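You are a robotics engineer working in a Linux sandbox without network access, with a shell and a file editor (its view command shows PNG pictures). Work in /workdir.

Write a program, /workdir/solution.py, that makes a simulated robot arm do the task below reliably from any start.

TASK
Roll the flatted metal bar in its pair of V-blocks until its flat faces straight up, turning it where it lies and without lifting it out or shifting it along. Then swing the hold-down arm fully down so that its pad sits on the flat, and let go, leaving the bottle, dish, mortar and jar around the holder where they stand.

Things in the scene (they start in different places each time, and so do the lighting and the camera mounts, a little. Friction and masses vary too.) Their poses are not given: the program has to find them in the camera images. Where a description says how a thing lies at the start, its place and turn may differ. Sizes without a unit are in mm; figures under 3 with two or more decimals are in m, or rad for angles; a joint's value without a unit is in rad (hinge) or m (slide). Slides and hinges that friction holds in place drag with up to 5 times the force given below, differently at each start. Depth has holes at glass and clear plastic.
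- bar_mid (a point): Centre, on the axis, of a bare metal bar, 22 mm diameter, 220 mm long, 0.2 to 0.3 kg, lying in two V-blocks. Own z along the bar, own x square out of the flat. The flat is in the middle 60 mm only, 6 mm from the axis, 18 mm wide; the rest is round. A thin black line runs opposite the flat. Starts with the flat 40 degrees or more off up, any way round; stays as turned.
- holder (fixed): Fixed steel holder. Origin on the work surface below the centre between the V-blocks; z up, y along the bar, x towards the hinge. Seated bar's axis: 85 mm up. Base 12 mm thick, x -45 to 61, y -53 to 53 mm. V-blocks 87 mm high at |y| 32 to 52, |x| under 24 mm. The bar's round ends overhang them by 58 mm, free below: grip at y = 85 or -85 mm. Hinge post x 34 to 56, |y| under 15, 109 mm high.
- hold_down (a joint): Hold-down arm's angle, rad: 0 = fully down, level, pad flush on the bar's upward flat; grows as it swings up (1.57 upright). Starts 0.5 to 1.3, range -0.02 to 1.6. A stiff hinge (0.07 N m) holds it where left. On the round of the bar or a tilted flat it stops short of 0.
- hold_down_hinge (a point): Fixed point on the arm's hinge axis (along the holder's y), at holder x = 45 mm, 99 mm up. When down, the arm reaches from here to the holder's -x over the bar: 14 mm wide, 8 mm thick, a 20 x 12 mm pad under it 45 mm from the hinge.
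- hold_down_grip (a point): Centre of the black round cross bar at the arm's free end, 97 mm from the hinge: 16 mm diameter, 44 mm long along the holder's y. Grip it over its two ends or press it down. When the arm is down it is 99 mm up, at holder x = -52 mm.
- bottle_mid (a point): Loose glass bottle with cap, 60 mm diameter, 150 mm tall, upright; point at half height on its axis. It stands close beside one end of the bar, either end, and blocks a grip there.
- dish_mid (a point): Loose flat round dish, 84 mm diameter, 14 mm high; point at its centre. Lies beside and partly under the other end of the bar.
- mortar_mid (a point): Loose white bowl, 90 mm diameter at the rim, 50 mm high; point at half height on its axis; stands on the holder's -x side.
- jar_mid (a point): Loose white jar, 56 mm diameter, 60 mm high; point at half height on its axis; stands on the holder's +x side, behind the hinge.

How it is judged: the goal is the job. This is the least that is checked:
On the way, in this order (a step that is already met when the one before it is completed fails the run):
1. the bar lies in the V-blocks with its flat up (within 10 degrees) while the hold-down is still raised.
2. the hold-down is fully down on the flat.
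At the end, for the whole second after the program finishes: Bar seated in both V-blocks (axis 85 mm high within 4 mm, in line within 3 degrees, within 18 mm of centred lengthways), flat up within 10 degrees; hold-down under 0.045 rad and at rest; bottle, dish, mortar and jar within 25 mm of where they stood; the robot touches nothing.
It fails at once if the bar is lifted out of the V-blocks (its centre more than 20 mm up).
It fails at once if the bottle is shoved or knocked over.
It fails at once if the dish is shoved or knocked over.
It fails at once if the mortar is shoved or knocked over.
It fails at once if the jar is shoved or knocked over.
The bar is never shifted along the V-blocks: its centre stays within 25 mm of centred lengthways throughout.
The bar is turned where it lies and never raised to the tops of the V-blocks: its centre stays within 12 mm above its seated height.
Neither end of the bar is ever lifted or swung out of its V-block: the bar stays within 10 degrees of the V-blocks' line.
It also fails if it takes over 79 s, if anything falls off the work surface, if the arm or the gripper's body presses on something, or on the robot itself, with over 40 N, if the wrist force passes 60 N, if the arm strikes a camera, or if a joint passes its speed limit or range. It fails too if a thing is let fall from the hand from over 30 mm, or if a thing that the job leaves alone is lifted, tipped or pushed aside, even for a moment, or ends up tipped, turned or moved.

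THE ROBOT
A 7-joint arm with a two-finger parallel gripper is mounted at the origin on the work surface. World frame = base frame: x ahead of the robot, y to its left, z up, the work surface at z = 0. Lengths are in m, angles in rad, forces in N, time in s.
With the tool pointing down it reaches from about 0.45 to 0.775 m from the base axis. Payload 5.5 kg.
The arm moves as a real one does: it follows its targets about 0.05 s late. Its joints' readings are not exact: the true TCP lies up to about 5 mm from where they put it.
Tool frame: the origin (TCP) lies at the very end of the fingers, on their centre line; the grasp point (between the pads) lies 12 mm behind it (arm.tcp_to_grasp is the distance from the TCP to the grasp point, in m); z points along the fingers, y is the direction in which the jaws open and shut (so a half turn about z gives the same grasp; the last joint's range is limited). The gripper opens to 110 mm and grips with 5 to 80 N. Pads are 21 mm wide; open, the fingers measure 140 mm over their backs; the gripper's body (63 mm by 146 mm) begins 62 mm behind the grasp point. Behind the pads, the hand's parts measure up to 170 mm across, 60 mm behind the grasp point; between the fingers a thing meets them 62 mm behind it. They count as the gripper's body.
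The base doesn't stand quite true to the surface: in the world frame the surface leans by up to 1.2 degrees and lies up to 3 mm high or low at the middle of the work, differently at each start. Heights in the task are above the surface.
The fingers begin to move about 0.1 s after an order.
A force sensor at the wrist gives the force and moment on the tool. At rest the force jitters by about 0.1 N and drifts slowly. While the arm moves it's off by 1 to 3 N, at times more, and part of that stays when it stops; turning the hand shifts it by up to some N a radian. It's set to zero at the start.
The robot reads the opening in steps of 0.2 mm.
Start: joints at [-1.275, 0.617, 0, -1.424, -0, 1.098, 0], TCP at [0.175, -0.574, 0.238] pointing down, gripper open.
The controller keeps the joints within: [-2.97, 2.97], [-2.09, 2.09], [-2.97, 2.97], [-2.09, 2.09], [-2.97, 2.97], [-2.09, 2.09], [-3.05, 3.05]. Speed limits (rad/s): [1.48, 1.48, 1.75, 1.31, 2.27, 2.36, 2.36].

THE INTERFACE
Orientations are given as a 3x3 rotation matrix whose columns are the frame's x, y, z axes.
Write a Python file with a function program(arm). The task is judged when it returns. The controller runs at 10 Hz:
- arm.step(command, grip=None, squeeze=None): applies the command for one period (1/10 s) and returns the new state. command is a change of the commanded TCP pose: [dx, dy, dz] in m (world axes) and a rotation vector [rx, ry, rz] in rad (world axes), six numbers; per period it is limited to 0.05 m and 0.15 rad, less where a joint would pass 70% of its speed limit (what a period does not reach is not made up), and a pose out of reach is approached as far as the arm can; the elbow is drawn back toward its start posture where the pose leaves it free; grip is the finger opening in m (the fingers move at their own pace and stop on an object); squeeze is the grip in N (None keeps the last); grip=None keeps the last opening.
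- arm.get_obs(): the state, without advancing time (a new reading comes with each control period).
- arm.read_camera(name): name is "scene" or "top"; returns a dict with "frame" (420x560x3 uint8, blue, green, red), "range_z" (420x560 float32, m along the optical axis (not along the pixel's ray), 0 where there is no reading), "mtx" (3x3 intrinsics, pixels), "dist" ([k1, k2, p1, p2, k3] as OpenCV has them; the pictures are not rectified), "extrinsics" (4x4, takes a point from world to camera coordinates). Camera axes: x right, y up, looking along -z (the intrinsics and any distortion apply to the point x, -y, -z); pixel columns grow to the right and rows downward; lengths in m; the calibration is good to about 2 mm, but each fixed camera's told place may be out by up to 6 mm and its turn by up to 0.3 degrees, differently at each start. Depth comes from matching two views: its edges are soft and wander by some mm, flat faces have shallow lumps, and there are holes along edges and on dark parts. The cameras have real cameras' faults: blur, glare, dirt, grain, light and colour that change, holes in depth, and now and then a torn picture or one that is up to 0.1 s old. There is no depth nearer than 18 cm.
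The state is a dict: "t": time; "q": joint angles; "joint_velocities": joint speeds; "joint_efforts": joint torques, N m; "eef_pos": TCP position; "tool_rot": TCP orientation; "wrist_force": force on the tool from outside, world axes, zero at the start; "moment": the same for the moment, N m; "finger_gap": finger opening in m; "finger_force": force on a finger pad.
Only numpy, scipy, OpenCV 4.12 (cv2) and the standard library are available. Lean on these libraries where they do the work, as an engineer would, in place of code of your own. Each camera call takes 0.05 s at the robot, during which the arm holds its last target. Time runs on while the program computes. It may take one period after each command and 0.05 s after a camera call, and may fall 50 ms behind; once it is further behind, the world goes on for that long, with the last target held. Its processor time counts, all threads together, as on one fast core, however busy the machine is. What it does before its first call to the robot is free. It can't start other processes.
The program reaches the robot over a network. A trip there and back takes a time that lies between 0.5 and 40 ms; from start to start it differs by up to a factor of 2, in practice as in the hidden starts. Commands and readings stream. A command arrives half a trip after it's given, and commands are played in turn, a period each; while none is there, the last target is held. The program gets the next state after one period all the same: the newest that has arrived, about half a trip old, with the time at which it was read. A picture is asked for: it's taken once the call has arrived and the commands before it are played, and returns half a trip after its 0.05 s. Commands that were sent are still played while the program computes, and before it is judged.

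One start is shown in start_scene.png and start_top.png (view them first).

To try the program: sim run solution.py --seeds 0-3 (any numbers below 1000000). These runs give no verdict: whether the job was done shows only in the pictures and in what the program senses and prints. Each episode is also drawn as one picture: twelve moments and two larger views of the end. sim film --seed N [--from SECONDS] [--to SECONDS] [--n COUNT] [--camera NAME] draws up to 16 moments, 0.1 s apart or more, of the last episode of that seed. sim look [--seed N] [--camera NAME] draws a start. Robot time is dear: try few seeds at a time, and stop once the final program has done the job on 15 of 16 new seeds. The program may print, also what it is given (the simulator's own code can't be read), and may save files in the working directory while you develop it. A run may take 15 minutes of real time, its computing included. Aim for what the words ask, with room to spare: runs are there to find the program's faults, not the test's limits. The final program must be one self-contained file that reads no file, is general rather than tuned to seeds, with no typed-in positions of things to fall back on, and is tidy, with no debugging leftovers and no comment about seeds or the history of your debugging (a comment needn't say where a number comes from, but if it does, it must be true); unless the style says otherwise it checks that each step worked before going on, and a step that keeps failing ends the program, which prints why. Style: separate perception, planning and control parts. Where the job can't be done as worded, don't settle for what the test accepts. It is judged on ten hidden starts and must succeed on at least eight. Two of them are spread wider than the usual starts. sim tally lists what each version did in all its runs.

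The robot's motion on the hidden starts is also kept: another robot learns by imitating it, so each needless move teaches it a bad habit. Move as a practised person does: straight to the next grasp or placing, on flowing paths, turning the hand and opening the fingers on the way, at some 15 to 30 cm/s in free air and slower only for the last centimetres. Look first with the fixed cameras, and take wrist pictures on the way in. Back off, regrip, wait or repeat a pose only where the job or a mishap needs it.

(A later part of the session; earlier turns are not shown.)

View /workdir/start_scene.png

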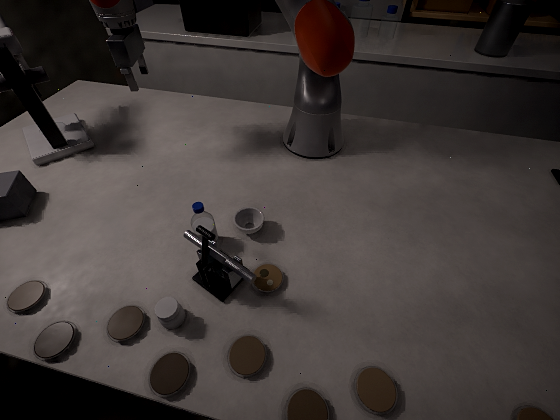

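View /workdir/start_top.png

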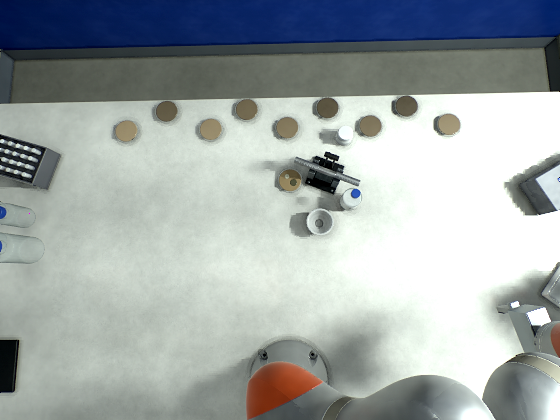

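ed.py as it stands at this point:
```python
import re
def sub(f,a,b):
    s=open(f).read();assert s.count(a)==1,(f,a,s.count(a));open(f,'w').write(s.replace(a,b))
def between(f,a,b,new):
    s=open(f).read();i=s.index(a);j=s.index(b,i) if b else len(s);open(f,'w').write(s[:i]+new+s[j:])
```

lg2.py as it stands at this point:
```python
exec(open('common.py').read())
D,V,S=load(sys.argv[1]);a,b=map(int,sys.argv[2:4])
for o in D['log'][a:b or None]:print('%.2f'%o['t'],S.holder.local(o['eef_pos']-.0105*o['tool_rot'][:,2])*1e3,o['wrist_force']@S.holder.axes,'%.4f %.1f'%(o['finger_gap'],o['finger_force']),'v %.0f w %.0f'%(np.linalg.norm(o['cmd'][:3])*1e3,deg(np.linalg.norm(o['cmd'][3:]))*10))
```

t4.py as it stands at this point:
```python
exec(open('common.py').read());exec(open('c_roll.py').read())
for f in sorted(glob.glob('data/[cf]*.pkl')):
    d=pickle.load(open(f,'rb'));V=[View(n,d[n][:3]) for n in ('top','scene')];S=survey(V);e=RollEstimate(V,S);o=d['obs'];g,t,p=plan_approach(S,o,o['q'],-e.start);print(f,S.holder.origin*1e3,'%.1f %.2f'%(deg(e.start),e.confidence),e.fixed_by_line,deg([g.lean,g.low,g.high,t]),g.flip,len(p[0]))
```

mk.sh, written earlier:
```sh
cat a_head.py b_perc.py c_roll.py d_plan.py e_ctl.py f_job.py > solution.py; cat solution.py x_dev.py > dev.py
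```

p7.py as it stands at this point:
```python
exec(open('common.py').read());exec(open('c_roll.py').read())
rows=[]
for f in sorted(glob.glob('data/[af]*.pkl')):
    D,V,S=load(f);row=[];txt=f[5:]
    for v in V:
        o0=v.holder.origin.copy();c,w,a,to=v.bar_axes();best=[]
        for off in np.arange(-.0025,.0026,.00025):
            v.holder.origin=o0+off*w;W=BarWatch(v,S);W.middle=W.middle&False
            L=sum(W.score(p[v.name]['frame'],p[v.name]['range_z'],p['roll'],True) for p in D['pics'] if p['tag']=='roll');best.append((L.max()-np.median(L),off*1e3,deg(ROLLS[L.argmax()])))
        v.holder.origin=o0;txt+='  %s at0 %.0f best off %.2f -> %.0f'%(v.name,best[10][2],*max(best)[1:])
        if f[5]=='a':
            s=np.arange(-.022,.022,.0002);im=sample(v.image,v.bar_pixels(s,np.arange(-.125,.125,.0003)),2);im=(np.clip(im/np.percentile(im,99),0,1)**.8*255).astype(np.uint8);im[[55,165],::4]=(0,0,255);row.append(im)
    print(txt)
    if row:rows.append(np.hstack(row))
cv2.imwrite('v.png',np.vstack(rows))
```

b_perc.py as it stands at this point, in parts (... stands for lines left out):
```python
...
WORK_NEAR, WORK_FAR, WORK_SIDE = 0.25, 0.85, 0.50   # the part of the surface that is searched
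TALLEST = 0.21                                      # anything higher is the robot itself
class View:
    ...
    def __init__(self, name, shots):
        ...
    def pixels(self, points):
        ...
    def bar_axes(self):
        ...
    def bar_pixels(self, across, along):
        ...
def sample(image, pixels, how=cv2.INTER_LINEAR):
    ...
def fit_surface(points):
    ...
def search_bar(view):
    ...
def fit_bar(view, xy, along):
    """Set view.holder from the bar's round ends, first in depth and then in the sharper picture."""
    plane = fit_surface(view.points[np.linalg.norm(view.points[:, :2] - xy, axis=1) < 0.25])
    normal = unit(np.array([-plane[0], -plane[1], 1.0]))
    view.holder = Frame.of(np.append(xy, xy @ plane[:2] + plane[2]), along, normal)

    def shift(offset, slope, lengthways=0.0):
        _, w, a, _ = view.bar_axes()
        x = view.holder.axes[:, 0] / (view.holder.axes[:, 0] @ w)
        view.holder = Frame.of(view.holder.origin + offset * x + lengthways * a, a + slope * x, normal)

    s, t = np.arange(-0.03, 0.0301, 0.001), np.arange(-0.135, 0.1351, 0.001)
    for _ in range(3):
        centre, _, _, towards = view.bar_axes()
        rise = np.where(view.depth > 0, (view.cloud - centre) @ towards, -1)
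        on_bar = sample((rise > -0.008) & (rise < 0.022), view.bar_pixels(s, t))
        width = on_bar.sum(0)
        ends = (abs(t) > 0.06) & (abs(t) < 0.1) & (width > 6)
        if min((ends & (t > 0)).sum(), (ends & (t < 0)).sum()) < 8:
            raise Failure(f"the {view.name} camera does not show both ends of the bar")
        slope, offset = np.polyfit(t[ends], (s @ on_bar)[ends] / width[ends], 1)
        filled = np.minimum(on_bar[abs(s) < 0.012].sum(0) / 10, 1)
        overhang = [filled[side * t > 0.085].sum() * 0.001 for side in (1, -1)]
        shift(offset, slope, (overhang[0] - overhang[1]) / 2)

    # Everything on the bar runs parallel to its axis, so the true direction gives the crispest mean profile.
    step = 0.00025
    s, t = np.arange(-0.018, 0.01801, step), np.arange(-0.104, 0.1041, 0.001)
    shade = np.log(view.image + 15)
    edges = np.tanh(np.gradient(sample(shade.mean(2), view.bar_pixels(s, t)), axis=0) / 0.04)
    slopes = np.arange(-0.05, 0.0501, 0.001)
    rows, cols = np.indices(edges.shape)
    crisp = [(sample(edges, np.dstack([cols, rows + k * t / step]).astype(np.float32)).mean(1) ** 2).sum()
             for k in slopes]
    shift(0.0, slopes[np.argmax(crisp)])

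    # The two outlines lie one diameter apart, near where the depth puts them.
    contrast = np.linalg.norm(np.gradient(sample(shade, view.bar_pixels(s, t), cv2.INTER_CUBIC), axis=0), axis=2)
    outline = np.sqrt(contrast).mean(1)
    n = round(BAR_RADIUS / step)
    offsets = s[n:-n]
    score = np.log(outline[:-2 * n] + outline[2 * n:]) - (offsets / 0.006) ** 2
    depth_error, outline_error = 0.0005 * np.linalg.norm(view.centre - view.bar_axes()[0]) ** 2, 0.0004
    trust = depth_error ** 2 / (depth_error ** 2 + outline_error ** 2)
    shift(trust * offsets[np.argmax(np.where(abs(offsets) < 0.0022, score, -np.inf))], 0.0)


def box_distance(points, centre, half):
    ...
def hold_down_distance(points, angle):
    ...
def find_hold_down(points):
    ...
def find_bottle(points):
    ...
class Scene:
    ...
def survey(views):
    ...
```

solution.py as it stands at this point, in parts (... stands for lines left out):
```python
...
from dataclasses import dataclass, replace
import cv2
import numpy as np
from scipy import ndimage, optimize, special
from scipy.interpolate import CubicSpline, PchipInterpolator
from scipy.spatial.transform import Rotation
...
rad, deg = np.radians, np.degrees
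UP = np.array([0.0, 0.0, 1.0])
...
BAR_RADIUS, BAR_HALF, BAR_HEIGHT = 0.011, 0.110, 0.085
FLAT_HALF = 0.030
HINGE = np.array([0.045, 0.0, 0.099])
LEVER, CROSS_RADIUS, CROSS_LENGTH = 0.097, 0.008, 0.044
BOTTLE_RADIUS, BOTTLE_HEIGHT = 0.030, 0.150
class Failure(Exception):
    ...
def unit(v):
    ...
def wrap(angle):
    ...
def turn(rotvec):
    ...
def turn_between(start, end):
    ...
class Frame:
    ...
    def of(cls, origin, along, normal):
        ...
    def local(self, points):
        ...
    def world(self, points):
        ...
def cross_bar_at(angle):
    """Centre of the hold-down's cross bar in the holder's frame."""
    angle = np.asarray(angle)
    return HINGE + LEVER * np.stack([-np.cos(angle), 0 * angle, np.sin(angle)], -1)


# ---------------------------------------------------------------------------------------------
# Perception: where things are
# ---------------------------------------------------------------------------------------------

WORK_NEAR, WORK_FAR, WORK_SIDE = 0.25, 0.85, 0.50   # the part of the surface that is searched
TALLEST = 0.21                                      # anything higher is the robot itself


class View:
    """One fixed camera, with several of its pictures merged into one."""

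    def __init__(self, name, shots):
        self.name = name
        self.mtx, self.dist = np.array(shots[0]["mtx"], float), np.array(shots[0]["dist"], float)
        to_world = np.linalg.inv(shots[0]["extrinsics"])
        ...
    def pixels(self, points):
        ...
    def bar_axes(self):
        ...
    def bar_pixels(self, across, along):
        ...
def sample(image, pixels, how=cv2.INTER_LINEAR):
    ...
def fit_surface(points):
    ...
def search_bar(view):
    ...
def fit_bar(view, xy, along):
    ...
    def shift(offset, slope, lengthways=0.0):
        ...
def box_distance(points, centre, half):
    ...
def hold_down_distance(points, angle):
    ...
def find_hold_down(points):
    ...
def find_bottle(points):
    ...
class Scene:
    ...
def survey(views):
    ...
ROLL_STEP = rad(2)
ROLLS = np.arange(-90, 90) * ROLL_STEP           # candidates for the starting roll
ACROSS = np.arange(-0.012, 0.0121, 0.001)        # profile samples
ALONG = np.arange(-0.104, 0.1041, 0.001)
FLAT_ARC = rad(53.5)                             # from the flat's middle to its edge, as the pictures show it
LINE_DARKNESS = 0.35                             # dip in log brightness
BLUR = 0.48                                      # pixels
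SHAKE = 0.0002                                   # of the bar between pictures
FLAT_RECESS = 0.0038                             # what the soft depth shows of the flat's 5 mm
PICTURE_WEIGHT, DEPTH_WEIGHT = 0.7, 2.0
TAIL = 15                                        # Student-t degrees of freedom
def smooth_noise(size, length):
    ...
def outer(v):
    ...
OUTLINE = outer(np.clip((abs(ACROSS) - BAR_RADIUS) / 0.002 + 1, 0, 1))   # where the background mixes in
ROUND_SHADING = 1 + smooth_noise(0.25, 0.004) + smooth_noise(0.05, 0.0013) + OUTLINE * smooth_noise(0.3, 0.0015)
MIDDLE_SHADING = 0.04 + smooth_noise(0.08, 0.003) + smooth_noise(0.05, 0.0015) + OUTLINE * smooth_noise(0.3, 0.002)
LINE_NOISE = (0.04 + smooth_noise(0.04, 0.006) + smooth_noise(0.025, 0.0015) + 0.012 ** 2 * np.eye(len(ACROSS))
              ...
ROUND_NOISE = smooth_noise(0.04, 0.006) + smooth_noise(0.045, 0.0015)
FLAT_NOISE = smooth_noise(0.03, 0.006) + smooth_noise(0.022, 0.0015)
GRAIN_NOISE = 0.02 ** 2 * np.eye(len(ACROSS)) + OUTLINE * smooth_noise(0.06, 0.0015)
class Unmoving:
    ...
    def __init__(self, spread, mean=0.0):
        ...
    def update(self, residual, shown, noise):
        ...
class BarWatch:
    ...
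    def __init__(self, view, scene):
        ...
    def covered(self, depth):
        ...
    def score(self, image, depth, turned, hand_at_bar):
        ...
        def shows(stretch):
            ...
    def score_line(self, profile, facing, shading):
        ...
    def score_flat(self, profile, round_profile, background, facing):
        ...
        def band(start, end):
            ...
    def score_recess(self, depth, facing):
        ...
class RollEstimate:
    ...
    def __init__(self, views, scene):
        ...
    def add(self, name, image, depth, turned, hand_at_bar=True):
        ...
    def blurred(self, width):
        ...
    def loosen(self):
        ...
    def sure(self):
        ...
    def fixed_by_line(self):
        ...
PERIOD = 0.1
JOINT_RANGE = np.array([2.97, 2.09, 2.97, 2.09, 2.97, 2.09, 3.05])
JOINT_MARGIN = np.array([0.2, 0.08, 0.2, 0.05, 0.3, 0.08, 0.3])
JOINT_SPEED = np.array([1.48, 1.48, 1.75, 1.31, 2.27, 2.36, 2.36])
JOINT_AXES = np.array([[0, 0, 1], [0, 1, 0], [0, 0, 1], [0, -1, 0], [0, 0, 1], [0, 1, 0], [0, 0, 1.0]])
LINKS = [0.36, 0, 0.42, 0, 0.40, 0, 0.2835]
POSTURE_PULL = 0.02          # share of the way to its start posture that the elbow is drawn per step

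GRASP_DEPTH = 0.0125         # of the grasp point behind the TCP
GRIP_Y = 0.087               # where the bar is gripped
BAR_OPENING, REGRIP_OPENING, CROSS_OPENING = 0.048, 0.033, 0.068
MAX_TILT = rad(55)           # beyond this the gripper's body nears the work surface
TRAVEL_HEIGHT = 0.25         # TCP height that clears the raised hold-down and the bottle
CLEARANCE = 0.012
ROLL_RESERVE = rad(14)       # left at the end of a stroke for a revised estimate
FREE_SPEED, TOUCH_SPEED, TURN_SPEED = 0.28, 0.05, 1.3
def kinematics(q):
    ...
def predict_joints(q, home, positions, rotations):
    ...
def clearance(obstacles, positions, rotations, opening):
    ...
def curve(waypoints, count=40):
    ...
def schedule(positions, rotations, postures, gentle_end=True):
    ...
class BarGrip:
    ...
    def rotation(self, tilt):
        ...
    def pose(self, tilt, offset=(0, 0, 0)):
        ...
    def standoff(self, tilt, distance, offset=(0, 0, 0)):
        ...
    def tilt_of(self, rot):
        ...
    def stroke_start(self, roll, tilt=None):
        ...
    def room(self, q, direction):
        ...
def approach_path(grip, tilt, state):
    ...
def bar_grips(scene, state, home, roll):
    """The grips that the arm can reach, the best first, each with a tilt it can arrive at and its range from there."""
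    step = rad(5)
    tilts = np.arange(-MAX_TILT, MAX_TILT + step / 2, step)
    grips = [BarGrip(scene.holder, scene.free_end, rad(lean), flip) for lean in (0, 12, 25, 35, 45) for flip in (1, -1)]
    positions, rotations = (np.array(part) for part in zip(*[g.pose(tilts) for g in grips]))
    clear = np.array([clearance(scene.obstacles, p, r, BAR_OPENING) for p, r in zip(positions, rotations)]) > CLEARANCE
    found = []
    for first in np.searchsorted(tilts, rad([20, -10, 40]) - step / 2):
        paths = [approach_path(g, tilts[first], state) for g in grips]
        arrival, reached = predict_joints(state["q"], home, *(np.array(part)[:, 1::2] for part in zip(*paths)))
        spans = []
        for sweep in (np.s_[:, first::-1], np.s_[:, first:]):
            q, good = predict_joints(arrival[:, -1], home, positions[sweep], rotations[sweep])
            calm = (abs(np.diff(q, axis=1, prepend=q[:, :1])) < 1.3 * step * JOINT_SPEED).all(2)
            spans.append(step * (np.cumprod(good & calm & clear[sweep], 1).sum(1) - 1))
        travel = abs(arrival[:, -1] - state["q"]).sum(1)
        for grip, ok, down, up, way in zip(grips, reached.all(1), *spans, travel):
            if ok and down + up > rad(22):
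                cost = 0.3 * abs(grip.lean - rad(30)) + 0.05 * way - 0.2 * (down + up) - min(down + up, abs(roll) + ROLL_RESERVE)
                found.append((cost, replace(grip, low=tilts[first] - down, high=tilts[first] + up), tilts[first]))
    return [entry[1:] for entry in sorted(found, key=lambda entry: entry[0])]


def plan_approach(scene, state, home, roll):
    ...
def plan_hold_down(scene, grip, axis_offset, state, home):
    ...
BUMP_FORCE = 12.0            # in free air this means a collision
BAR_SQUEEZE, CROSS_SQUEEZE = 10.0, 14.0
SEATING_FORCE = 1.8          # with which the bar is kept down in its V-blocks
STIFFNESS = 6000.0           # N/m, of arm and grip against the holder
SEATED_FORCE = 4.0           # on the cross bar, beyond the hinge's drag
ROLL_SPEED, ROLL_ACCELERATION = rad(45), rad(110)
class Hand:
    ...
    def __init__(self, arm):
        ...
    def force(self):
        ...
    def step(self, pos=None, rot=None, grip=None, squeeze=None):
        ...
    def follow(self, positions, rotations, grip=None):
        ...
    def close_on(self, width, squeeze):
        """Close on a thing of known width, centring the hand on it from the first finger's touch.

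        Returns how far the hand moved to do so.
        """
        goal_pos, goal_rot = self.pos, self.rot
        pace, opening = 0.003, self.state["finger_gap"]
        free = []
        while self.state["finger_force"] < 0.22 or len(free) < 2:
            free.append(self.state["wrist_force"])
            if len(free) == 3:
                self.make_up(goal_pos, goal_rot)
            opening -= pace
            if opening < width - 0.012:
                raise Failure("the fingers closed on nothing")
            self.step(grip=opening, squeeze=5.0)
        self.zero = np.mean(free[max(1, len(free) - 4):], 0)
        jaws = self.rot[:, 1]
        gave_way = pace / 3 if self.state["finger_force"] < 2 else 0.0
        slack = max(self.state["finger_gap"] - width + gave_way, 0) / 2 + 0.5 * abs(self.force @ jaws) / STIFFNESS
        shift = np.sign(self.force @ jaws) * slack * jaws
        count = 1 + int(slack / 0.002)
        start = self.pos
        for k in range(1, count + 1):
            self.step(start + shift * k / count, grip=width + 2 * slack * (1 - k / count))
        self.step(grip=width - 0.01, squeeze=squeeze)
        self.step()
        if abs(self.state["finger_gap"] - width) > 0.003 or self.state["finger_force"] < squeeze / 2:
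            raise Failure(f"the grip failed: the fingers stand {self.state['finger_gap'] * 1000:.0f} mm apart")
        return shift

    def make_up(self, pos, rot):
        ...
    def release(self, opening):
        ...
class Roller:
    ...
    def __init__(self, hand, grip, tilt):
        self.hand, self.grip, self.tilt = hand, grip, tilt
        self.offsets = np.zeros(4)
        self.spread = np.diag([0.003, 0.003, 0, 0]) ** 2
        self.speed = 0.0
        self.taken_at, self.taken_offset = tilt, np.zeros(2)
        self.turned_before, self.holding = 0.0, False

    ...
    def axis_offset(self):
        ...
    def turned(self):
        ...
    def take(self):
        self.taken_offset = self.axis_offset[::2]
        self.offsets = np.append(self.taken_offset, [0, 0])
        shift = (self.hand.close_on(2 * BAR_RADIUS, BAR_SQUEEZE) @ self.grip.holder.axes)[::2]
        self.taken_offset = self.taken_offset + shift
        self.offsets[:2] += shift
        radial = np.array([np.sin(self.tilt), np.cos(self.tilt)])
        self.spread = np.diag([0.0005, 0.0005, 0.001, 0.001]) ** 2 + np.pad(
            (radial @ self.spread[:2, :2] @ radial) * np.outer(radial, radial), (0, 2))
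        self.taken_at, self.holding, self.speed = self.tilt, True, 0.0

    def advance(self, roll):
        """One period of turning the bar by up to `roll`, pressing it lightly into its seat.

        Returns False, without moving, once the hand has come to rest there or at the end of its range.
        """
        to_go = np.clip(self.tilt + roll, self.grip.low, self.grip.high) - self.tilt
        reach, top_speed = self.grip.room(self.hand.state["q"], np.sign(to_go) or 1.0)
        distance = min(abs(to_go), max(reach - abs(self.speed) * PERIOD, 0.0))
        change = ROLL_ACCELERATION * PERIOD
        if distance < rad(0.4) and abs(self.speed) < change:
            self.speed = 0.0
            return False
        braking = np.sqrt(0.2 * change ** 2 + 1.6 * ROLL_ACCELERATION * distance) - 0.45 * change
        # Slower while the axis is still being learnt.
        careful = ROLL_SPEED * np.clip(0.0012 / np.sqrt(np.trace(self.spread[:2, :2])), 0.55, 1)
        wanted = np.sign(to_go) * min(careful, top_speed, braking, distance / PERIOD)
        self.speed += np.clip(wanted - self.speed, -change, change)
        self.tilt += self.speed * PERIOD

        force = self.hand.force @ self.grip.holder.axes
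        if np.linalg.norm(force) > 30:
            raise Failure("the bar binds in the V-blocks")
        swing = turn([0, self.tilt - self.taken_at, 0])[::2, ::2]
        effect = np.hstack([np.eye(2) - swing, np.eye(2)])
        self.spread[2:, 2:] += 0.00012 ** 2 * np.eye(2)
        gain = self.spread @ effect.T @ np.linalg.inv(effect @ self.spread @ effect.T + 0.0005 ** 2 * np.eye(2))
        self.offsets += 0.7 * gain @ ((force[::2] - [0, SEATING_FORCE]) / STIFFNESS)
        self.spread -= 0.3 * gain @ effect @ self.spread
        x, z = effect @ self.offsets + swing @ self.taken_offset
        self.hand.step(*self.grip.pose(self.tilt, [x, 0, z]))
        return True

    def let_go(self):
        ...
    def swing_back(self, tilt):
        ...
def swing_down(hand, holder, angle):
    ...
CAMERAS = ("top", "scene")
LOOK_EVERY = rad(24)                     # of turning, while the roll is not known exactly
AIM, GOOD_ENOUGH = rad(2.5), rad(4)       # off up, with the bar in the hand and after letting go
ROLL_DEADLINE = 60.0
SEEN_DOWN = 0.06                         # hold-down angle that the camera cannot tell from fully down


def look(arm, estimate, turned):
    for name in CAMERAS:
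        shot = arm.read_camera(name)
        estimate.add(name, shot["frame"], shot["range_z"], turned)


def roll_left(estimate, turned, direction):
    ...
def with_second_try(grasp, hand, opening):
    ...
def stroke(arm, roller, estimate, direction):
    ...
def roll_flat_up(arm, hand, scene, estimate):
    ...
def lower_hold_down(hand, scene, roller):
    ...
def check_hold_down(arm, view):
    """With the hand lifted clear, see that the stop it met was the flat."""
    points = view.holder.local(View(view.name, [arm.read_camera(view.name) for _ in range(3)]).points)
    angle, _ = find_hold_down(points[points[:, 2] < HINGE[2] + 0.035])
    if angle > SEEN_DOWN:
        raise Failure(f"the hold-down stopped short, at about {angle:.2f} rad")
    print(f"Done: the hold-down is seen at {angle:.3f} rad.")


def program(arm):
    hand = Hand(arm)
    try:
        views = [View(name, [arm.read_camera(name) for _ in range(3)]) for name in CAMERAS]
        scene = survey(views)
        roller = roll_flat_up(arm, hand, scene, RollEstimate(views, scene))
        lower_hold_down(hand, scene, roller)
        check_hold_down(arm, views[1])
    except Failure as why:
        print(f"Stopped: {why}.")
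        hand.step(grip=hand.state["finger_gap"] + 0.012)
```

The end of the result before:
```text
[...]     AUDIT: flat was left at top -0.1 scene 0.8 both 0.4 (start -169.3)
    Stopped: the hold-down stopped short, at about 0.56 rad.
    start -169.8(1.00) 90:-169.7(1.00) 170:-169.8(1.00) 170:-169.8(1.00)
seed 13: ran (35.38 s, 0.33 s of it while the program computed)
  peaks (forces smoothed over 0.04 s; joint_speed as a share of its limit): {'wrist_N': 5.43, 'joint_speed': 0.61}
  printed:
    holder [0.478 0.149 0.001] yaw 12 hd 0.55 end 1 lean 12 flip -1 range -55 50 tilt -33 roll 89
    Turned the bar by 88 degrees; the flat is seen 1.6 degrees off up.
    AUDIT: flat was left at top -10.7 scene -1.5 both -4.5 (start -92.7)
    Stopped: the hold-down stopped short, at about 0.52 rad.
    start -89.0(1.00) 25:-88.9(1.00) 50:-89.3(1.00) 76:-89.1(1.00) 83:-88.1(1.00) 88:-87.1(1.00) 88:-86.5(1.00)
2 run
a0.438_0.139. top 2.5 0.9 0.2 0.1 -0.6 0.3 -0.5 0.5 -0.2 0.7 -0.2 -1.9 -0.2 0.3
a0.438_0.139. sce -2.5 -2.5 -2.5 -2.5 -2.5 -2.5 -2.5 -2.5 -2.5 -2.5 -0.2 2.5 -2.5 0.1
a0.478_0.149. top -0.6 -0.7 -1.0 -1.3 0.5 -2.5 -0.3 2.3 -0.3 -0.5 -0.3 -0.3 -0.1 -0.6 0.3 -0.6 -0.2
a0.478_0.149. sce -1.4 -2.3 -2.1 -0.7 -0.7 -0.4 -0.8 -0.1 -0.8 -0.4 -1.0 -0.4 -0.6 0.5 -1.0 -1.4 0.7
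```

```bash
cd /workdir; cat > p11.py <<'E'
exec(open('common.py').read());exec(open('c_roll.py').read());o=[]
def peak(L):
    i=L.argmax();a,b,c=L[i-1],L[i],L[(i+1)%len(L)];return deg(wrap(ROLLS[i]+ROLL_STEP*.5*(a-c)/(a-2*b+c-1e-9)))
for f in sorted(glob.glob('data/[af]*.pkl')):
    D,V,S=load(f);r=[]
    for v in V:
        W=BarWatch(v,S);W.middle=W.middle&False
        r.append(peak(sum(W.score(p[v.name]['frame'],p[v.name]['range_z'],p['roll'],True) for p in D['pics'] if p['tag']=='roll')))
    o.append(deg(wrap(rad(r[0]-r[1]))))
print(np.array(o),np.sqrt(np.mean(np.square(o))))
E
python3 p11.py; python3 - <<'E'
from ed import *
sub('b_perc.py','np.log(outline[:-2 * n] + outline[2 * n:]) - (offsets / 0.006) ** 2','outline[:-2 * n] + outline[2 * n:]')
E
python3 p11.py; python3 lg2.py data/a0.478_0.149.pkl 52 105
```

```text
[-0.95 -1.91 -9.44 -2.18 -2.01 -0.2  -1.09 -2.53  2.79  2.41 -1.12  1.84] 3.2684558259128993
[-0.95 -1.91 -9.43 -0.39 -1.19 -0.2  -0.58 -1.51  1.62  2.96 -0.06  2.94] 3.131483193364731
5.95 [ 1.27 86.6  83.34] [0.23 0.12 0.3 ] 0.0304 0.0 v 0 w 0
6.05 [ 1.26 86.61 83.36] [0.04 0.16 0.23] 0.0275 0.2 v 0 w 0
6.15 [ 1.22 86.6  83.32] [-0.87  0.26  0.27] 0.0245 0.5 v 0 w 0
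6.25 [ 0.52 86.6  82.85] [ 0.65  0.29 -0.12] 0.0219 5.0 v 2 w 0
6.35 [-0.32 86.58 82.3 ] [-0.19 -0.07  0.05] 0.0220 0.3 v 0 w 0
6.45 [-0.27 86.55 82.33] [-0.15  0.02  0.06] 0.0217 10.0 v 0 w 0
6.55 [-0.44 86.61 82.16] [0.12 0.18 0.43] 0.0217 10.0 v 0 w 11
6.65 [-0.54 86.64 81.93] [-0.94  0.42  1.75] 0.0217 10.0 v 1 w 22
6.75 [-0.52 86.61 81.88] [-0.92  0.28  2.35] 0.0217 10.0 v 1 w 25
6.85 [-0.62 86.56 81.88] [-0.58  0.12  2.22] 0.0217 10.0 v 1 w 25
6.95 [-0.75 86.53 81.85] [-0.36  0.43  1.75] 0.0217 10.0 v 1 w 25
7.05 [-0.87 86.55 81.84] [ 0.78 -0.39  2.01] 0.0217 10.0 v 1 w 25
7.15 [-0.94 86.55 81.78] [0.57 0.53 1.87] 0.0217 10.0 v 1 w 25
7.25 [-1.   86.54 81.75] [0.22 0.22 2.11] 0.0217 10.0 v 1 w 25
7.35 [-1.08 86.53 81.7 ] [ 0.87 -0.17  1.84] 0.0217 10.0 v 1 w 25
7.45 [-1.14 86.53 81.69] [0.93 0.06 1.96] 0.0217 10.0 v 0 w 25
7.55 [-1.21 86.53 81.65] [1.15 0.04 2.2 ] 0.0217 10.0 v 0 w 25
7.75 [-1.34 86.63 81.69] [ 2.34 -0.01  2.27] 0.0217 10.0 v 0 w 25
7.85 [-1.24 86.56 81.68] [0.59 0.4  1.79] 0.0217 10.0 v 0 w 27
7.95 [-1.24 86.55 81.66] [0.47 0.01 1.95] 0.0217 10.0 v 1 w 28
8.05 [-1.31 86.53 81.64] [ 0.15 -0.1   2.25] 0.0217 10.0 v 1 w 30
8.15 [-1.4  86.54 81.63] [0.27 0.29 2.01] 0.0217 10.0 v 1 w 32
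8.25 [-1.47 86.53 81.65] [0.08 0.06 1.54] 0.0217 10.0 v 1 w 34
8.35 [-1.6  86.57 81.63] [-0.14  0.25  1.65] 0.0217 10.0 v 1 w 36
8.45 [-1.72 86.57 81.65] [0.24 0.35 1.98] 0.0217 10.0 v 1 w 38
8.66 [-2.03 86.74 81.82] [1.45 0.64 0.56] 0.0217 10.0 v 1 w 41
8.76 [-1.9  86.63 81.74] [-0.49  0.12  2.38] 0.0217 10.0 v 1 w 43
8.86 [-2.02 86.6  81.72] [-0.91  0.09  2.88] 0.0217 10.0 v 1 w 45
8.96 [-2.21 86.63 81.8 ] [-1.36 -0.14  2.21] 0.0217 10.0 v 1 w 45
9.06 [-2.39 86.63 81.88] [-0.12  0.33  2.43] 0.0217 10.0 v 1 w 45
9.16 [-2.54 86.6  81.92] [-0.29 -0.1   2.32] 0.0217 10.0 v 1 w 38
9.36 [-2.61 86.7  82.31] [0.59 0.13 0.37] 0.0217 10.0 v 1 w 30
9.46 [-2.73 86.61 82.08] [-0.49  0.19  2.37] 0.0217 10.0 v 0 w 21
9.56 [-2.77 86.57 82.05] [-0.28  0.    3.35] 0.0217 10.0 v 0 w 13
9.66 [-2.83 86.54 82.08] [ 0.   -0.19  2.87] 0.0217 10.0 v 0 w 4
9.76 [-2.84 86.55 82.13] [-0.14 -0.45  1.93] 0.0217 10.0 v 0 w 0
9.86 [-2.76 86.57 82.08] [ 1.18  0.11 -0.17] 0.0313 0.0 v 0 w 0
10.07 [-2.77 86.55 81.94] [ 0.97  0.36 -0.54] 0.0330 0.0 v 0 w 9
10.17 [-2.77 86.56 81.85] [ 1.34  0.29 -0.59] 0.0330 0.0 v 0 w 18
10.27 [-2.74 86.6  81.77] [ 1.13  0.31 -0.33] 0.0330 0.0 v 1 w 27
10.37 [-2.66 86.64 81.66] [ 1.23 -0.05 -0.25] 0.0330 0.0 v 1 w 38
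10.47 [-2.58 86.67 81.73] [ 0.95  0.24 -0.13] 0.0330 0.0 v 1 w 39
10.57 [-2.54 86.68 81.82] [0.71 0.3  0.14] 0.0330 0.0 v 1 w 30
10.67 [-2.51 86.66 81.84] [ 0.95  0.04 -0.15] 0.0330 0.0 v 0 w 20
10.77 [-2.51 86.67 81.81] [ 1.05  0.33 -0.42] 0.0330 0.0 v 0 w 10
10.87 [-2.49 86.69 81.82] [ 0.72  0.02 -0.11] 0.0330 0.0 v 0 w 0
10.97 [-2.47 86.57 81.68] [ 1.16  0.3  -0.36] 0.0304 0.0 v 0 w 0
11.07 [-2.46 86.59 81.65] [ 1.12  0.22 -0.29] 0.0274 0.0 v 0 w 0
11.17 [-2.44 86.59 81.65] [ 1.1   0.21 -0.32] 0.0245 0.0 v 0 w 0
11.27 [-2.5  86.6  81.66] [0.48 0.12 0.32] 0.0219 5.0 v 0 w 0
11.37 [-2.52 86.61 81.67] [0.68 0.28 0.31] 0.0219 5.0 v 0 w 0
11.47 [-2.54 86.57 81.68] [0.61 0.14 0.21] 0.0220 0.9 v 0 w 0
11.57 [-2.55 86.58 81.68] [ 0.47  0.09 -0.07] 0.0217 10.0 v 0 w 0
```

```bash
cd /workdir; cat > p12.py <<'E'
exec(open('common.py').read());exec(open('c_roll.py').read())
D,V,S=load('data/a0.478_0.149.pkl');row=[]
for v in V:
    W=BarWatch(v,S);print(v.name,deg(W.bearing));near=abs(wrap(ROLLS+rad(92)))<rad(25);W.middle=W.middle&False;W.score(v.image,v.depth,0,True)
    print(' '.join('%.0f:%.0f(%.0f)'%(deg(p['roll']),deg(ROLLS[np.where(near,L,-1e9).argmax()]),L[near].max()-np.median(L)) for p in D['pics'] for L in [W.score(p[v.name]['frame'],p[v.name]['range_z'],p['roll'],True)]))
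    s=np.arange(-.018,.018,.0002);px=v.bar_pixels(s,np.arange(-.125,.125,.0003));ims=[sample(i,px,2).clip(0,255).astype(np.uint8) for i in [v.image]+[p[v.name]['frame'] for p in D['pics'][-8:]]]
    for im in ims:im[[35,90,145],::6]=(0,0,255)
    row.append(np.vstack(ims))
cv2.imwrite('v.png',np.hstack(row))
E
python3 p12.py
```

View /workdir/v.png

```text
top -3.6119780080523007
25:-92(2) 50:-116(0) 76:-116(0) 83:-116(0) 88:-116(0) 88:-116(0) 168:-116(0) 184:-116(0) 200:-94(16) 216:-98(20) 232:-98(38) 248:-98(41) 264:-98(21) 280:-116(0) 296:-116(0) 312:-96(36) 328:-96(16)
scene 41.98858030470896
25:-88(28) 50:-88(14) 76:-86(5) 83:-80(5) 88:-80(5) 88:-80(3) 168:-84(18) 184:-88(7) 200:-84(14) 216:-68(10) 232:-86(10) 248:-90(4) 264:-86(33) 280:-90(45) 296:-90(22) 312:-86(41) 328:-86(36)
```

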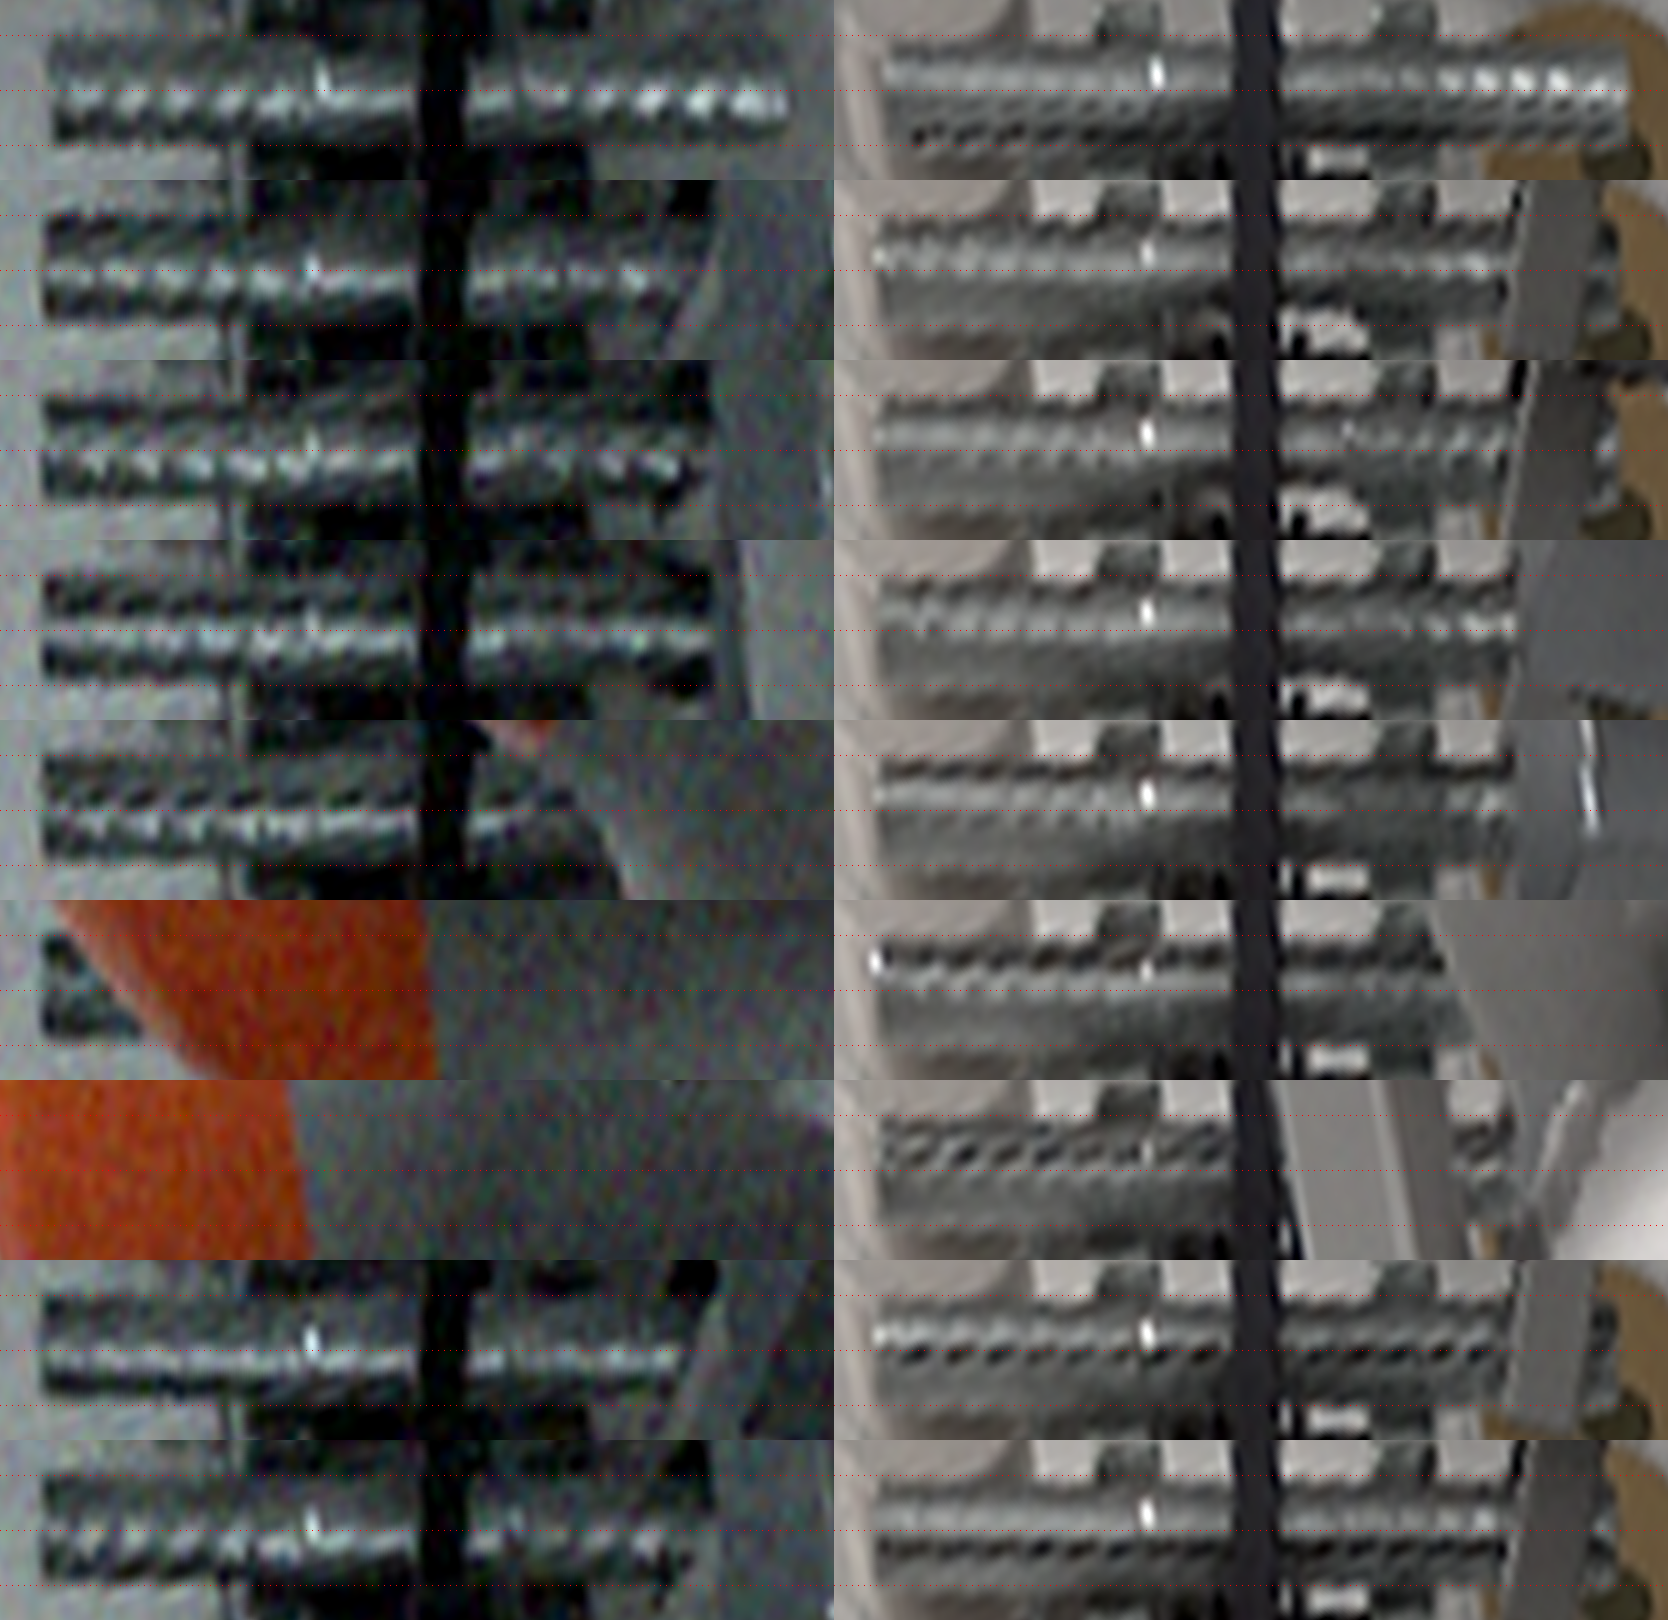

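```bash
cd /workdir; python3 - <<'E'
from ed import *
f='e_ctl.py'
sub(f,'''first finger's touch.

        Returns how far the hand moved to do so.
        """''','''first finger's touch."""''')
sub(f,'        return shift\n','')
between(f,'        self.taken_offset = self.axis_offset','        radial =','''        """Grip the bar. That fixes the axis across the jaws, but not along the fingers."""
        self.hand.close_on(2 * BAR_RADIUS, BAR_SQUEEZE)
        self.taken_offset = ((self.hand.pos - self.grip.pose(self.tilt)[0]) @ self.grip.holder.axes)[::2]
        self.offsets = np.append(self.taken_offset, [0, 0])
''')
sub(f,'''            self.speed = 0.0
            return False''','''            if abs(to_go) > rad(2):   # a joint ends the range sooner than planned
                self.grip.low, self.grip.high = (self.grip.low, self.tilt) if to_go > 0 else (self.tilt, self.grip.high)
            self.speed = 0.0
            return False''')
sub('d_plan.py','0.3 * abs(grip.lean','0.45 * abs(grip.lean')
sub('d_plan.py','GRIP_Y = 0.087 ','GRIP_Y = 0.086 ')
f='f_job.py'
sub(f,'def look(arm','''def take_view(arm, name):
    return View(name, [arm.read_camera(name) for _ in range(3)])


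def look_around(arm):
    """Survey the scene from both cameras, with fresh pictures if the first ones will not do."""
    for tries_left in (2, 1, 0):
        views = [take_view(arm, name) for name in CAMERAS]
        try:
            return views, survey(views)
        except Failure:
            if not tries_left:
                raise


def look(arm''')
sub(f,'View(view.name, [arm.read_camera(view.name) for _ in range(3)])','take_view(arm, view.name)')
sub(f,'''        views = [View(name, [arm.read_camera(name) for _ in range(3)]) for name in CAMERAS]
        scene = survey(views)
''','''        views, scene = look_around(arm)
''')
sub(f,'grip=hand.state["finger_gap"] + 0.012)','grip=min(hand.state["finger_gap"] + 0.012, 0.11))   # let go of whatever is held')
sub('b_perc.py','several of its pictures merged into one','the median of several of its pictures')
E
sh mk.sh; python3 t5.py; python3 t4.py | cut -c1-90; awk 'length>130' solution.py; sed -n '/^# Control/,$p' solution.py
```

```text
0.56 0.27 r0.62 yaw 19 e -1 roll -124 hd 1.21 there is no clear way to the hold-down
[[ 35.    23.    23.    10.19   9.38]
 [ 60.    30.    23.    10.83   9.68]
 [ 85.    40.    24.    12.21   9.77]
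 [110.    47.2   26.    13.1    9.88]
 [110.    52.    29.    13.73  10.01]]
data/c0.pkl [479.39  -2.31   3.92] 40.0 1.00 False [ 25.   -55.    50.    19.99] -1 40
data/c1.pkl [571.64  33.95  -0.81] 80.0 1.00 False [ 25. -55.  35.  35.] -1 43
data/c2.pkl [576.88 192.26  -1.11] -169.4 1.00 True [ 45. -55.  35. -55.] 1 40
data/c3.pkl [547.38  32.54   0.56] -180.8 0.48 False [ 45. -55.  55. -35.] -1 40
data/c4.pkl [587.3  -60.2    3.06] 172.9 1.00 True [ 45. -40.  55.  55.] 1 33
data/c5.pkl [533.57  47.48   0.4 ] -86.0 0.94 False [ 25. -55.  40. -50.] -1 44
data/c6.pkl [444.53  29.41   0.51] 118.9 1.00 False [45. -5. 55. 55.] 1 33
data/c7.pkl [580.34  65.63  -0.63] 106.1 0.90 False [ 25. -55.  35.  35.] -1 45
data/c8.pkl [448.44  84.31  -1.54] 123.1 1.00 False [ 45. -55.  55.  55.] 1 37
data/c9.pkl [582.47  17.61  -2.42] 63.7 1.00 False [ 35. -55.  45. -10.] -1 46
data/f0.445_0.030.pkl [444.67  29.76   0.51] 119.6 1.00 False [45. -5. 55. 55.] 1 33
data/f0.479_-0.003.pkl [479.15  -2.61   3.92] 40.8 1.00 False [ 25.   -55.    50.    20.38
data/f0.511_-0.159.pkl [ 511.08 -158.55    1.25] 135.7 1.00 True [ 45. -55.  55.  55.] -1 
data/f0.533_0.047.pkl [533.46  47.     0.39] -85.7 0.95 False [ 25. -55.  40. -50.] -1 44
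data/f0.572_0.034.pkl [571.68  33.96  -0.79] 79.9 1.00 False [ 25. -55.  35.  35.] -1 43
data/f0.577_0.192.pkl [576.85 192.26  -1.1 ] -169.0 1.00 True [ 45. -55.  35. -55.] 1 40
data/f0.580_0.065.pkl [580.44  65.61  -0.63] 106.2 0.80 False [ 25. -55.  35.  35.] -1 45
data/f0.602_-0.073.pkl [601.36 -73.41  -0.97] -178.3 1.00 True [ 45. -35.  55. -35.] 1 32
            total += PICTURE_WEIGHT * self.score_flat(strip[:, self.middle].mean(1) / level, strip[:, self.blocks].mean(1) / level,
        noise = (outer(0.25 * flat) + outer(0.15 * far) + outer(0.15 * near) + outer(SHAKE * np.gradient(expected, ACROSS, axis=1))
        if np.linalg.norm(self.state["eef_pos"] - pos) > 0.001 or np.linalg.norm(turn_between(self.state["tool_rot"], rot)) > 0.004:
# Control
# ---------------------------------------------------------------------------------------------

BUMP_FORCE = 12.0            # in free air this means a collision
BAR_SQUEEZE, CROSS_SQUEEZE = 10.0, 14.0
SEATING_FORCE = 1.8          # with which the bar is kept down in its V-blocks
STIFFNESS = 6000.0           # N/m, of arm and grip against the holder
SEATED_FORCE = 4.0           # on the cross bar, beyond the hinge's drag
ROLL_SPEED, ROLL_ACCELERATION = rad(45), rad(110)


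class Hand:
    """Absolute pose commands, and forces measured from the last reading without contact."""

    def __init__(self, arm):
        self.arm = arm
        self.state = arm.get_obs()
        self.home = self.state["q"].copy()
        self.pos, self.rot = self.state["eef_pos"].copy(), self.state["tool_rot"].copy()
        self.zero = np.zeros(3)

    @property
    def force(self):
        return self.state["wrist_force"] - self.zero

    def step(self, pos=None, rot=None, grip=None, squeeze=None):
        pos, rot = self.pos if pos is None else pos, self.rot if rot is None else rot
        self.state = self.arm.step(np.append(pos - self.pos, turn_between(self.rot, rot)), grip, squeeze)
        self.pos, self.rot = pos, rot

    def follow(self, positions, rotations, grip=None):
        """Move through free air; on a bump go back a little way and give up."""
        for k, (pos, rot) in enumerate(zip(positions, rotations)):
            self.step(pos, rot, grip)
            if np.linalg.norm(self.force) > BUMP_FORCE:
                for back in range(k - 1, max(k - 5, -1), -1):
                    self.step(positions[back], rotations[back])
                raise Failure("the hand bumped into something")

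    def close_on(self, width, squeeze):
        """Close on a thing of known width, centring the hand on it from the first finger's touch."""
        goal_pos, goal_rot = self.pos, self.rot
        pace, opening = 0.003, self.state["finger_gap"]
        free = []
        while self.state["finger_force"] < 0.22 or len(free) < 2:
            free.append(self.state["wrist_force"])
            if len(free) == 3:
                self.make_up(goal_pos, goal_rot)
            opening -= pace
            if opening < width - 0.012:
                raise Failure("the fingers closed on nothing")
            self.step(grip=opening, squeeze=5.0)
        self.zero = np.mean(free[max(1, len(free) - 4):], 0)
        jaws = self.rot[:, 1]
        gave_way = pace / 3 if self.state["finger_force"] < 2 else 0.0
        slack = max(self.state["finger_gap"] - width + gave_way, 0) / 2 + 0.5 * abs(self.force @ jaws) / STIFFNESS
        shift = np.sign(self.force @ jaws) * slack * jaws
        count = 1 + int(slack / 0.002)
        start = self.pos
        for k in range(1, count + 1):
            self.step(start + shift * k / count, grip=width + 2 * slack * (1 - k / count))
        self.step(grip=width - 0.01, squeeze=squeeze)
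        self.step()
        if abs(self.state["finger_gap"] - width) > 0.003 or self.state["finger_force"] < squeeze / 2:
            raise Failure(f"the grip failed: the fingers stand {self.state['finger_gap'] * 1000:.0f} mm apart")

    def make_up(self, pos, rot):
        """At rest, make up what the controller left out of earlier commands."""
        if np.linalg.norm(self.state["eef_pos"] - pos) > 0.001 or np.linalg.norm(turn_between(self.state["tool_rot"], rot)) > 0.004:
            self.pos, self.rot = self.state["eef_pos"], self.state["tool_rot"]
            self.step(pos, rot)

    def release(self, opening):
        for _ in range(8):
            self.step(grip=opening)
            if self.state["finger_gap"] > opening - 0.004:
                return
        raise Failure("the fingers did not open")


class Roller:
    """Turns the bar about its own axis, whose exact place it learns from the wrist force.

    A Kalman filter holds, in the holder's x and z, the offset of the true axis from the seen one and
    a slowly wandering offset of the hand. The force beyond the seating force measures their error.
    """

    def __init__(self, hand, grip, tilt):
        self.hand, self.grip, self.tilt = hand, grip, tilt
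        self.offsets = np.zeros(4)
        self.spread = np.diag([0.003, 0.003, 0, 0]) ** 2
        self.speed = 0.0
        self.taken_at, self.taken_offset = tilt, np.zeros(2)
        self.turned_before, self.holding = 0.0, False

    @property
    def axis_offset(self):
        x, z = self.offsets[:2] + self.offsets[2:]
        return np.array([x, 0, z])

    @property
    def turned(self):
        """How far the bar has been turned since the start."""
        return self.turned_before + (self.tilt - self.taken_at if self.holding else 0.0)

    def take(self):
        """Grip the bar. That fixes the axis across the jaws, but not along the fingers."""
        self.hand.close_on(2 * BAR_RADIUS, BAR_SQUEEZE)
        self.taken_offset = ((self.hand.pos - self.grip.pose(self.tilt)[0]) @ self.grip.holder.axes)[::2]
        self.offsets = np.append(self.taken_offset, [0, 0])
        radial = np.array([np.sin(self.tilt), np.cos(self.tilt)])
        self.spread = np.diag([0.0005, 0.0005, 0.001, 0.001]) ** 2 + np.pad(
            (radial @ self.spread[:2, :2] @ radial) * np.outer(radial, radial), (0, 2))
        self.taken_at, self.holding, self.speed = self.tilt, True, 0.0

    def advance(self, roll):
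        """One period of turning the bar by up to `roll`, pressing it lightly into its seat.

        Returns False, without moving, once the hand has come to rest there or at the end of its range.
        """
        to_go = np.clip(self.tilt + roll, self.grip.low, self.grip.high) - self.tilt
        reach, top_speed = self.grip.room(self.hand.state["q"], np.sign(to_go) or 1.0)
        distance = min(abs(to_go), max(reach - abs(self.speed) * PERIOD, 0.0))
        change = ROLL_ACCELERATION * PERIOD
        if distance < rad(0.4) and abs(self.speed) < change:
            if abs(to_go) > rad(2):   # a joint ends the range sooner than planned
                self.grip.low, self.grip.high = (self.grip.low, self.tilt) if to_go > 0 else (self.tilt, self.grip.high)
            self.speed = 0.0
            return False
        braking = np.sqrt(0.2 * change ** 2 + 1.6 * ROLL_ACCELERATION * distance) - 0.45 * change
        # Slower while the axis is still being learnt.
        careful = ROLL_SPEED * np.clip(0.0012 / np.sqrt(np.trace(self.spread[:2, :2])), 0.55, 1)
        wanted = np.sign(to_go) * min(careful, top_speed, braking, distance / PERIOD)
        self.speed += np.clip(wanted - self.speed, -change, change)
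        self.tilt += self.speed * PERIOD

        force = self.hand.force @ self.grip.holder.axes
        if np.linalg.norm(force) > 30:
            raise Failure("the bar binds in the V-blocks")
        swing = turn([0, self.tilt - self.taken_at, 0])[::2, ::2]
        effect = np.hstack([np.eye(2) - swing, np.eye(2)])
        self.spread[2:, 2:] += 0.00012 ** 2 * np.eye(2)
        gain = self.spread @ effect.T @ np.linalg.inv(effect @ self.spread @ effect.T + 0.0005 ** 2 * np.eye(2))
        self.offsets += 0.7 * gain @ ((force[::2] - [0, SEATING_FORCE]) / STIFFNESS)
        self.spread -= 0.3 * gain @ effect @ self.spread
        x, z = effect @ self.offsets + swing @ self.taken_offset
        self.hand.step(*self.grip.pose(self.tilt, [x, 0, z]))
        return True

    def let_go(self):
        self.hand.release(REGRIP_OPENING)
        self.turned_before += self.grip.tilt_of(self.hand.state["tool_rot"]) - self.taken_at
        self.holding = False

    def swing_back(self, tilt):
        """With the fingers just open around the bar, swing to the start of the next stroke."""
        tilts = np.linspace(self.tilt, tilt, 16)
        positions, rotations = self.grip.pose(tilts, self.axis_offset)
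        positions = positions + np.linspace(1, 0, len(tilts))[:, None] * (self.hand.pos - positions[0])
        q, _ = predict_joints(self.hand.state["q"], self.hand.home, positions[None], rotations[None])
        self.hand.follow(*schedule(positions, rotations, q[0], gentle_end=False))
        self.tilt = tilt


def swing_down(hand, holder, angle):
    """Swing the gripped hold-down until it meets a firm stop, giving way to any force off its arc."""
    start, start_angle = hand.pos, angle
    give, speed, drag = np.zeros(3), 0.0, []
    while angle > -0.22:   # the cross bar creeps some mm in the fingers
        tangent = holder.axes @ [np.sin(angle), 0, np.cos(angle)]
        resistance = hand.force @ tangent
        if angle > 0.2:
            drag.append(resistance)
        elif resistance > np.median(drag[-5:] or [0.0]) + SEATED_FORCE:
            return
        if np.linalg.norm(hand.force) > 25:
            raise Failure("the hold-down binds")
        if hand.state["finger_gap"] < CROSS_LENGTH - 0.005:
            raise Failure("the cross bar slipped from the fingers")
        give += np.clip(0.3 * (hand.force - resistance * tangent) / STIFFNESS, -0.0005, 0.0005)
        speed = min(speed + 0.3, 1.1, 0.12 + 3.5 * max(angle, 0))
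        angle -= speed * PERIOD
        hand.step(start + holder.axes @ (cross_bar_at(angle) - cross_bar_at(start_angle)) + give)
    raise Failure("the hold-down met no stop")


# ---------------------------------------------------------------------------------------------
# The job
# ---------------------------------------------------------------------------------------------

CAMERAS = ("top", "scene")
LOOK_EVERY = rad(24)                     # of turning, while the roll is not known exactly
AIM, GOOD_ENOUGH = rad(2.5), rad(4)       # off up, with the bar in the hand and after letting go
ROLL_DEADLINE = 60.0
SEEN_DOWN = 0.06                         # hold-down angle that the camera cannot tell from fully down


def take_view(arm, name):
    return View(name, [arm.read_camera(name) for _ in range(3)])


def look_around(arm):
    """Survey the scene from both cameras, with fresh pictures if the first ones will not do."""
    for tries_left in (2, 1, 0):
        views = [take_view(arm, name) for name in CAMERAS]
        try:
            return views, survey(views)
        except Failure:
            if not tries_left:
                raise


def look(arm, estimate, turned):
    for name in CAMERAS:
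        shot = arm.read_camera(name)
        estimate.add(name, shot["frame"], shot["range_z"], turned)


def roll_left(estimate, turned, direction):
    """The turn that brings the flat up. Near a half turn either way will do, so `direction` is kept."""
    roll = -wrap(estimate.start + turned)
    if abs(roll) > rad(165) and roll * direction < 0:
        roll += 2 * np.pi * direction
    return roll


def with_second_try(grasp, hand, opening):
    """Close the hand; if that fails, open it, go a little deeper and close it again."""
    try:
        grasp()
    except Failure as why:
        print(f"Trying again: {why}.")
        hand.release(opening)
        hand.follow(hand.pos + np.linspace(0.002, 0.006, 3)[:, None] * hand.rot[:, 2], [hand.rot] * 3)
        grasp()


def stroke(arm, roller, estimate, direction):
    """Turn the gripped bar until the flat is up or the hand's range ends."""
    looked_at = roller.turned
    for _ in range(4):
        while roller.advance(roll := roll_left(estimate, roller.turned, direction)):
            if not estimate.fixed_by_line and abs(roller.turned - looked_at) > LOOK_EVERY and abs(roll) > LOOK_EVERY / 2:
                looked_at = roller.turned
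                look(arm, estimate, looked_at - 0.02 * roller.speed)   # the arm lags a little
        if abs(roll) > AIM:
            return
        looked_at = roller.turned
        look(arm, estimate, looked_at)
        if not estimate.sure:   # turn on a little for another view
            goal = roller.turned + direction * LOOK_EVERY
            while roller.advance(goal - roller.turned):
                pass
            look(arm, estimate, roller.turned)
        elif abs(roll_left(estimate, roller.turned, direction)) < AIM:
            return


def roll_flat_up(arm, hand, scene, estimate):
    roll = roll_left(estimate, 0.0, 0)
    grip, tilt, path = plan_approach(scene, hand.state, hand.home, roll)
    hand.follow(*path, grip=BAR_OPENING)
    roller = Roller(hand, grip, tilt)
    while hand.state["t"] < ROLL_DEADLINE:
        direction = np.sign(roll) or 1.0
        with_second_try(roller.take, hand, BAR_OPENING)
        estimate.loosen()
        stroke(arm, roller, estimate, direction)
        roller.let_go()
        estimate.loosen()
        look(arm, estimate, roller.turned)
        roll = roll_left(estimate, roller.turned, direction)
        if estimate.sure and abs(roll) < GOOD_ENOUGH:
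            print(f"Turned the bar by {deg(roller.turned):.0f} degrees; the flat is seen {deg(abs(roll)):.1f} degrees off up.")
            return roller
        roller.swing_back(grip.stroke_start(roll, roller.tilt))
    raise Failure("the flat could not be brought up in time")


def lower_hold_down(hand, scene, roller):
    hand.follow(*plan_hold_down(scene, roller.grip, roller.axis_offset, hand.state, hand.home), grip=CROSS_OPENING)
    with_second_try(lambda: hand.close_on(CROSS_LENGTH, CROSS_SQUEEZE), hand, CROSS_OPENING)
    swing_down(hand, scene.holder, scene.hold_down)
    hand.release(CROSS_LENGTH + 0.014)
    rise = np.cumsum([1, 2, 3, 3, 2, 1]) / 12 * 0.07
    hand.follow(hand.pos - rise[:, None] * hand.rot[:, 2], [hand.rot] * len(rise))


def check_hold_down(arm, view):
    """With the hand lifted clear, see that the stop it met was the flat."""
    points = view.holder.local(take_view(arm, view.name).points)
    angle, _ = find_hold_down(points[points[:, 2] < HINGE[2] + 0.035])
    if angle > SEEN_DOWN:
        raise Failure(f"the hold-down stopped short, at about {angle:.2f} rad")
    print(f"Done: the hold-down is seen at {angle:.3f} rad.")


def program(arm):
    hand = Hand(arm)
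    try:
        views, scene = look_around(arm)
        roller = roll_flat_up(arm, hand, scene, RollEstimate(views, scene))
        lower_hold_down(hand, scene, roller)
        check_hold_down(arm, views[1])
    except Failure as why:
        print(f"Stopped: {why}.")
        hand.step(grip=min(hand.state["finger_gap"] + 0.012, 0.11))   # let go of whatever is held
```

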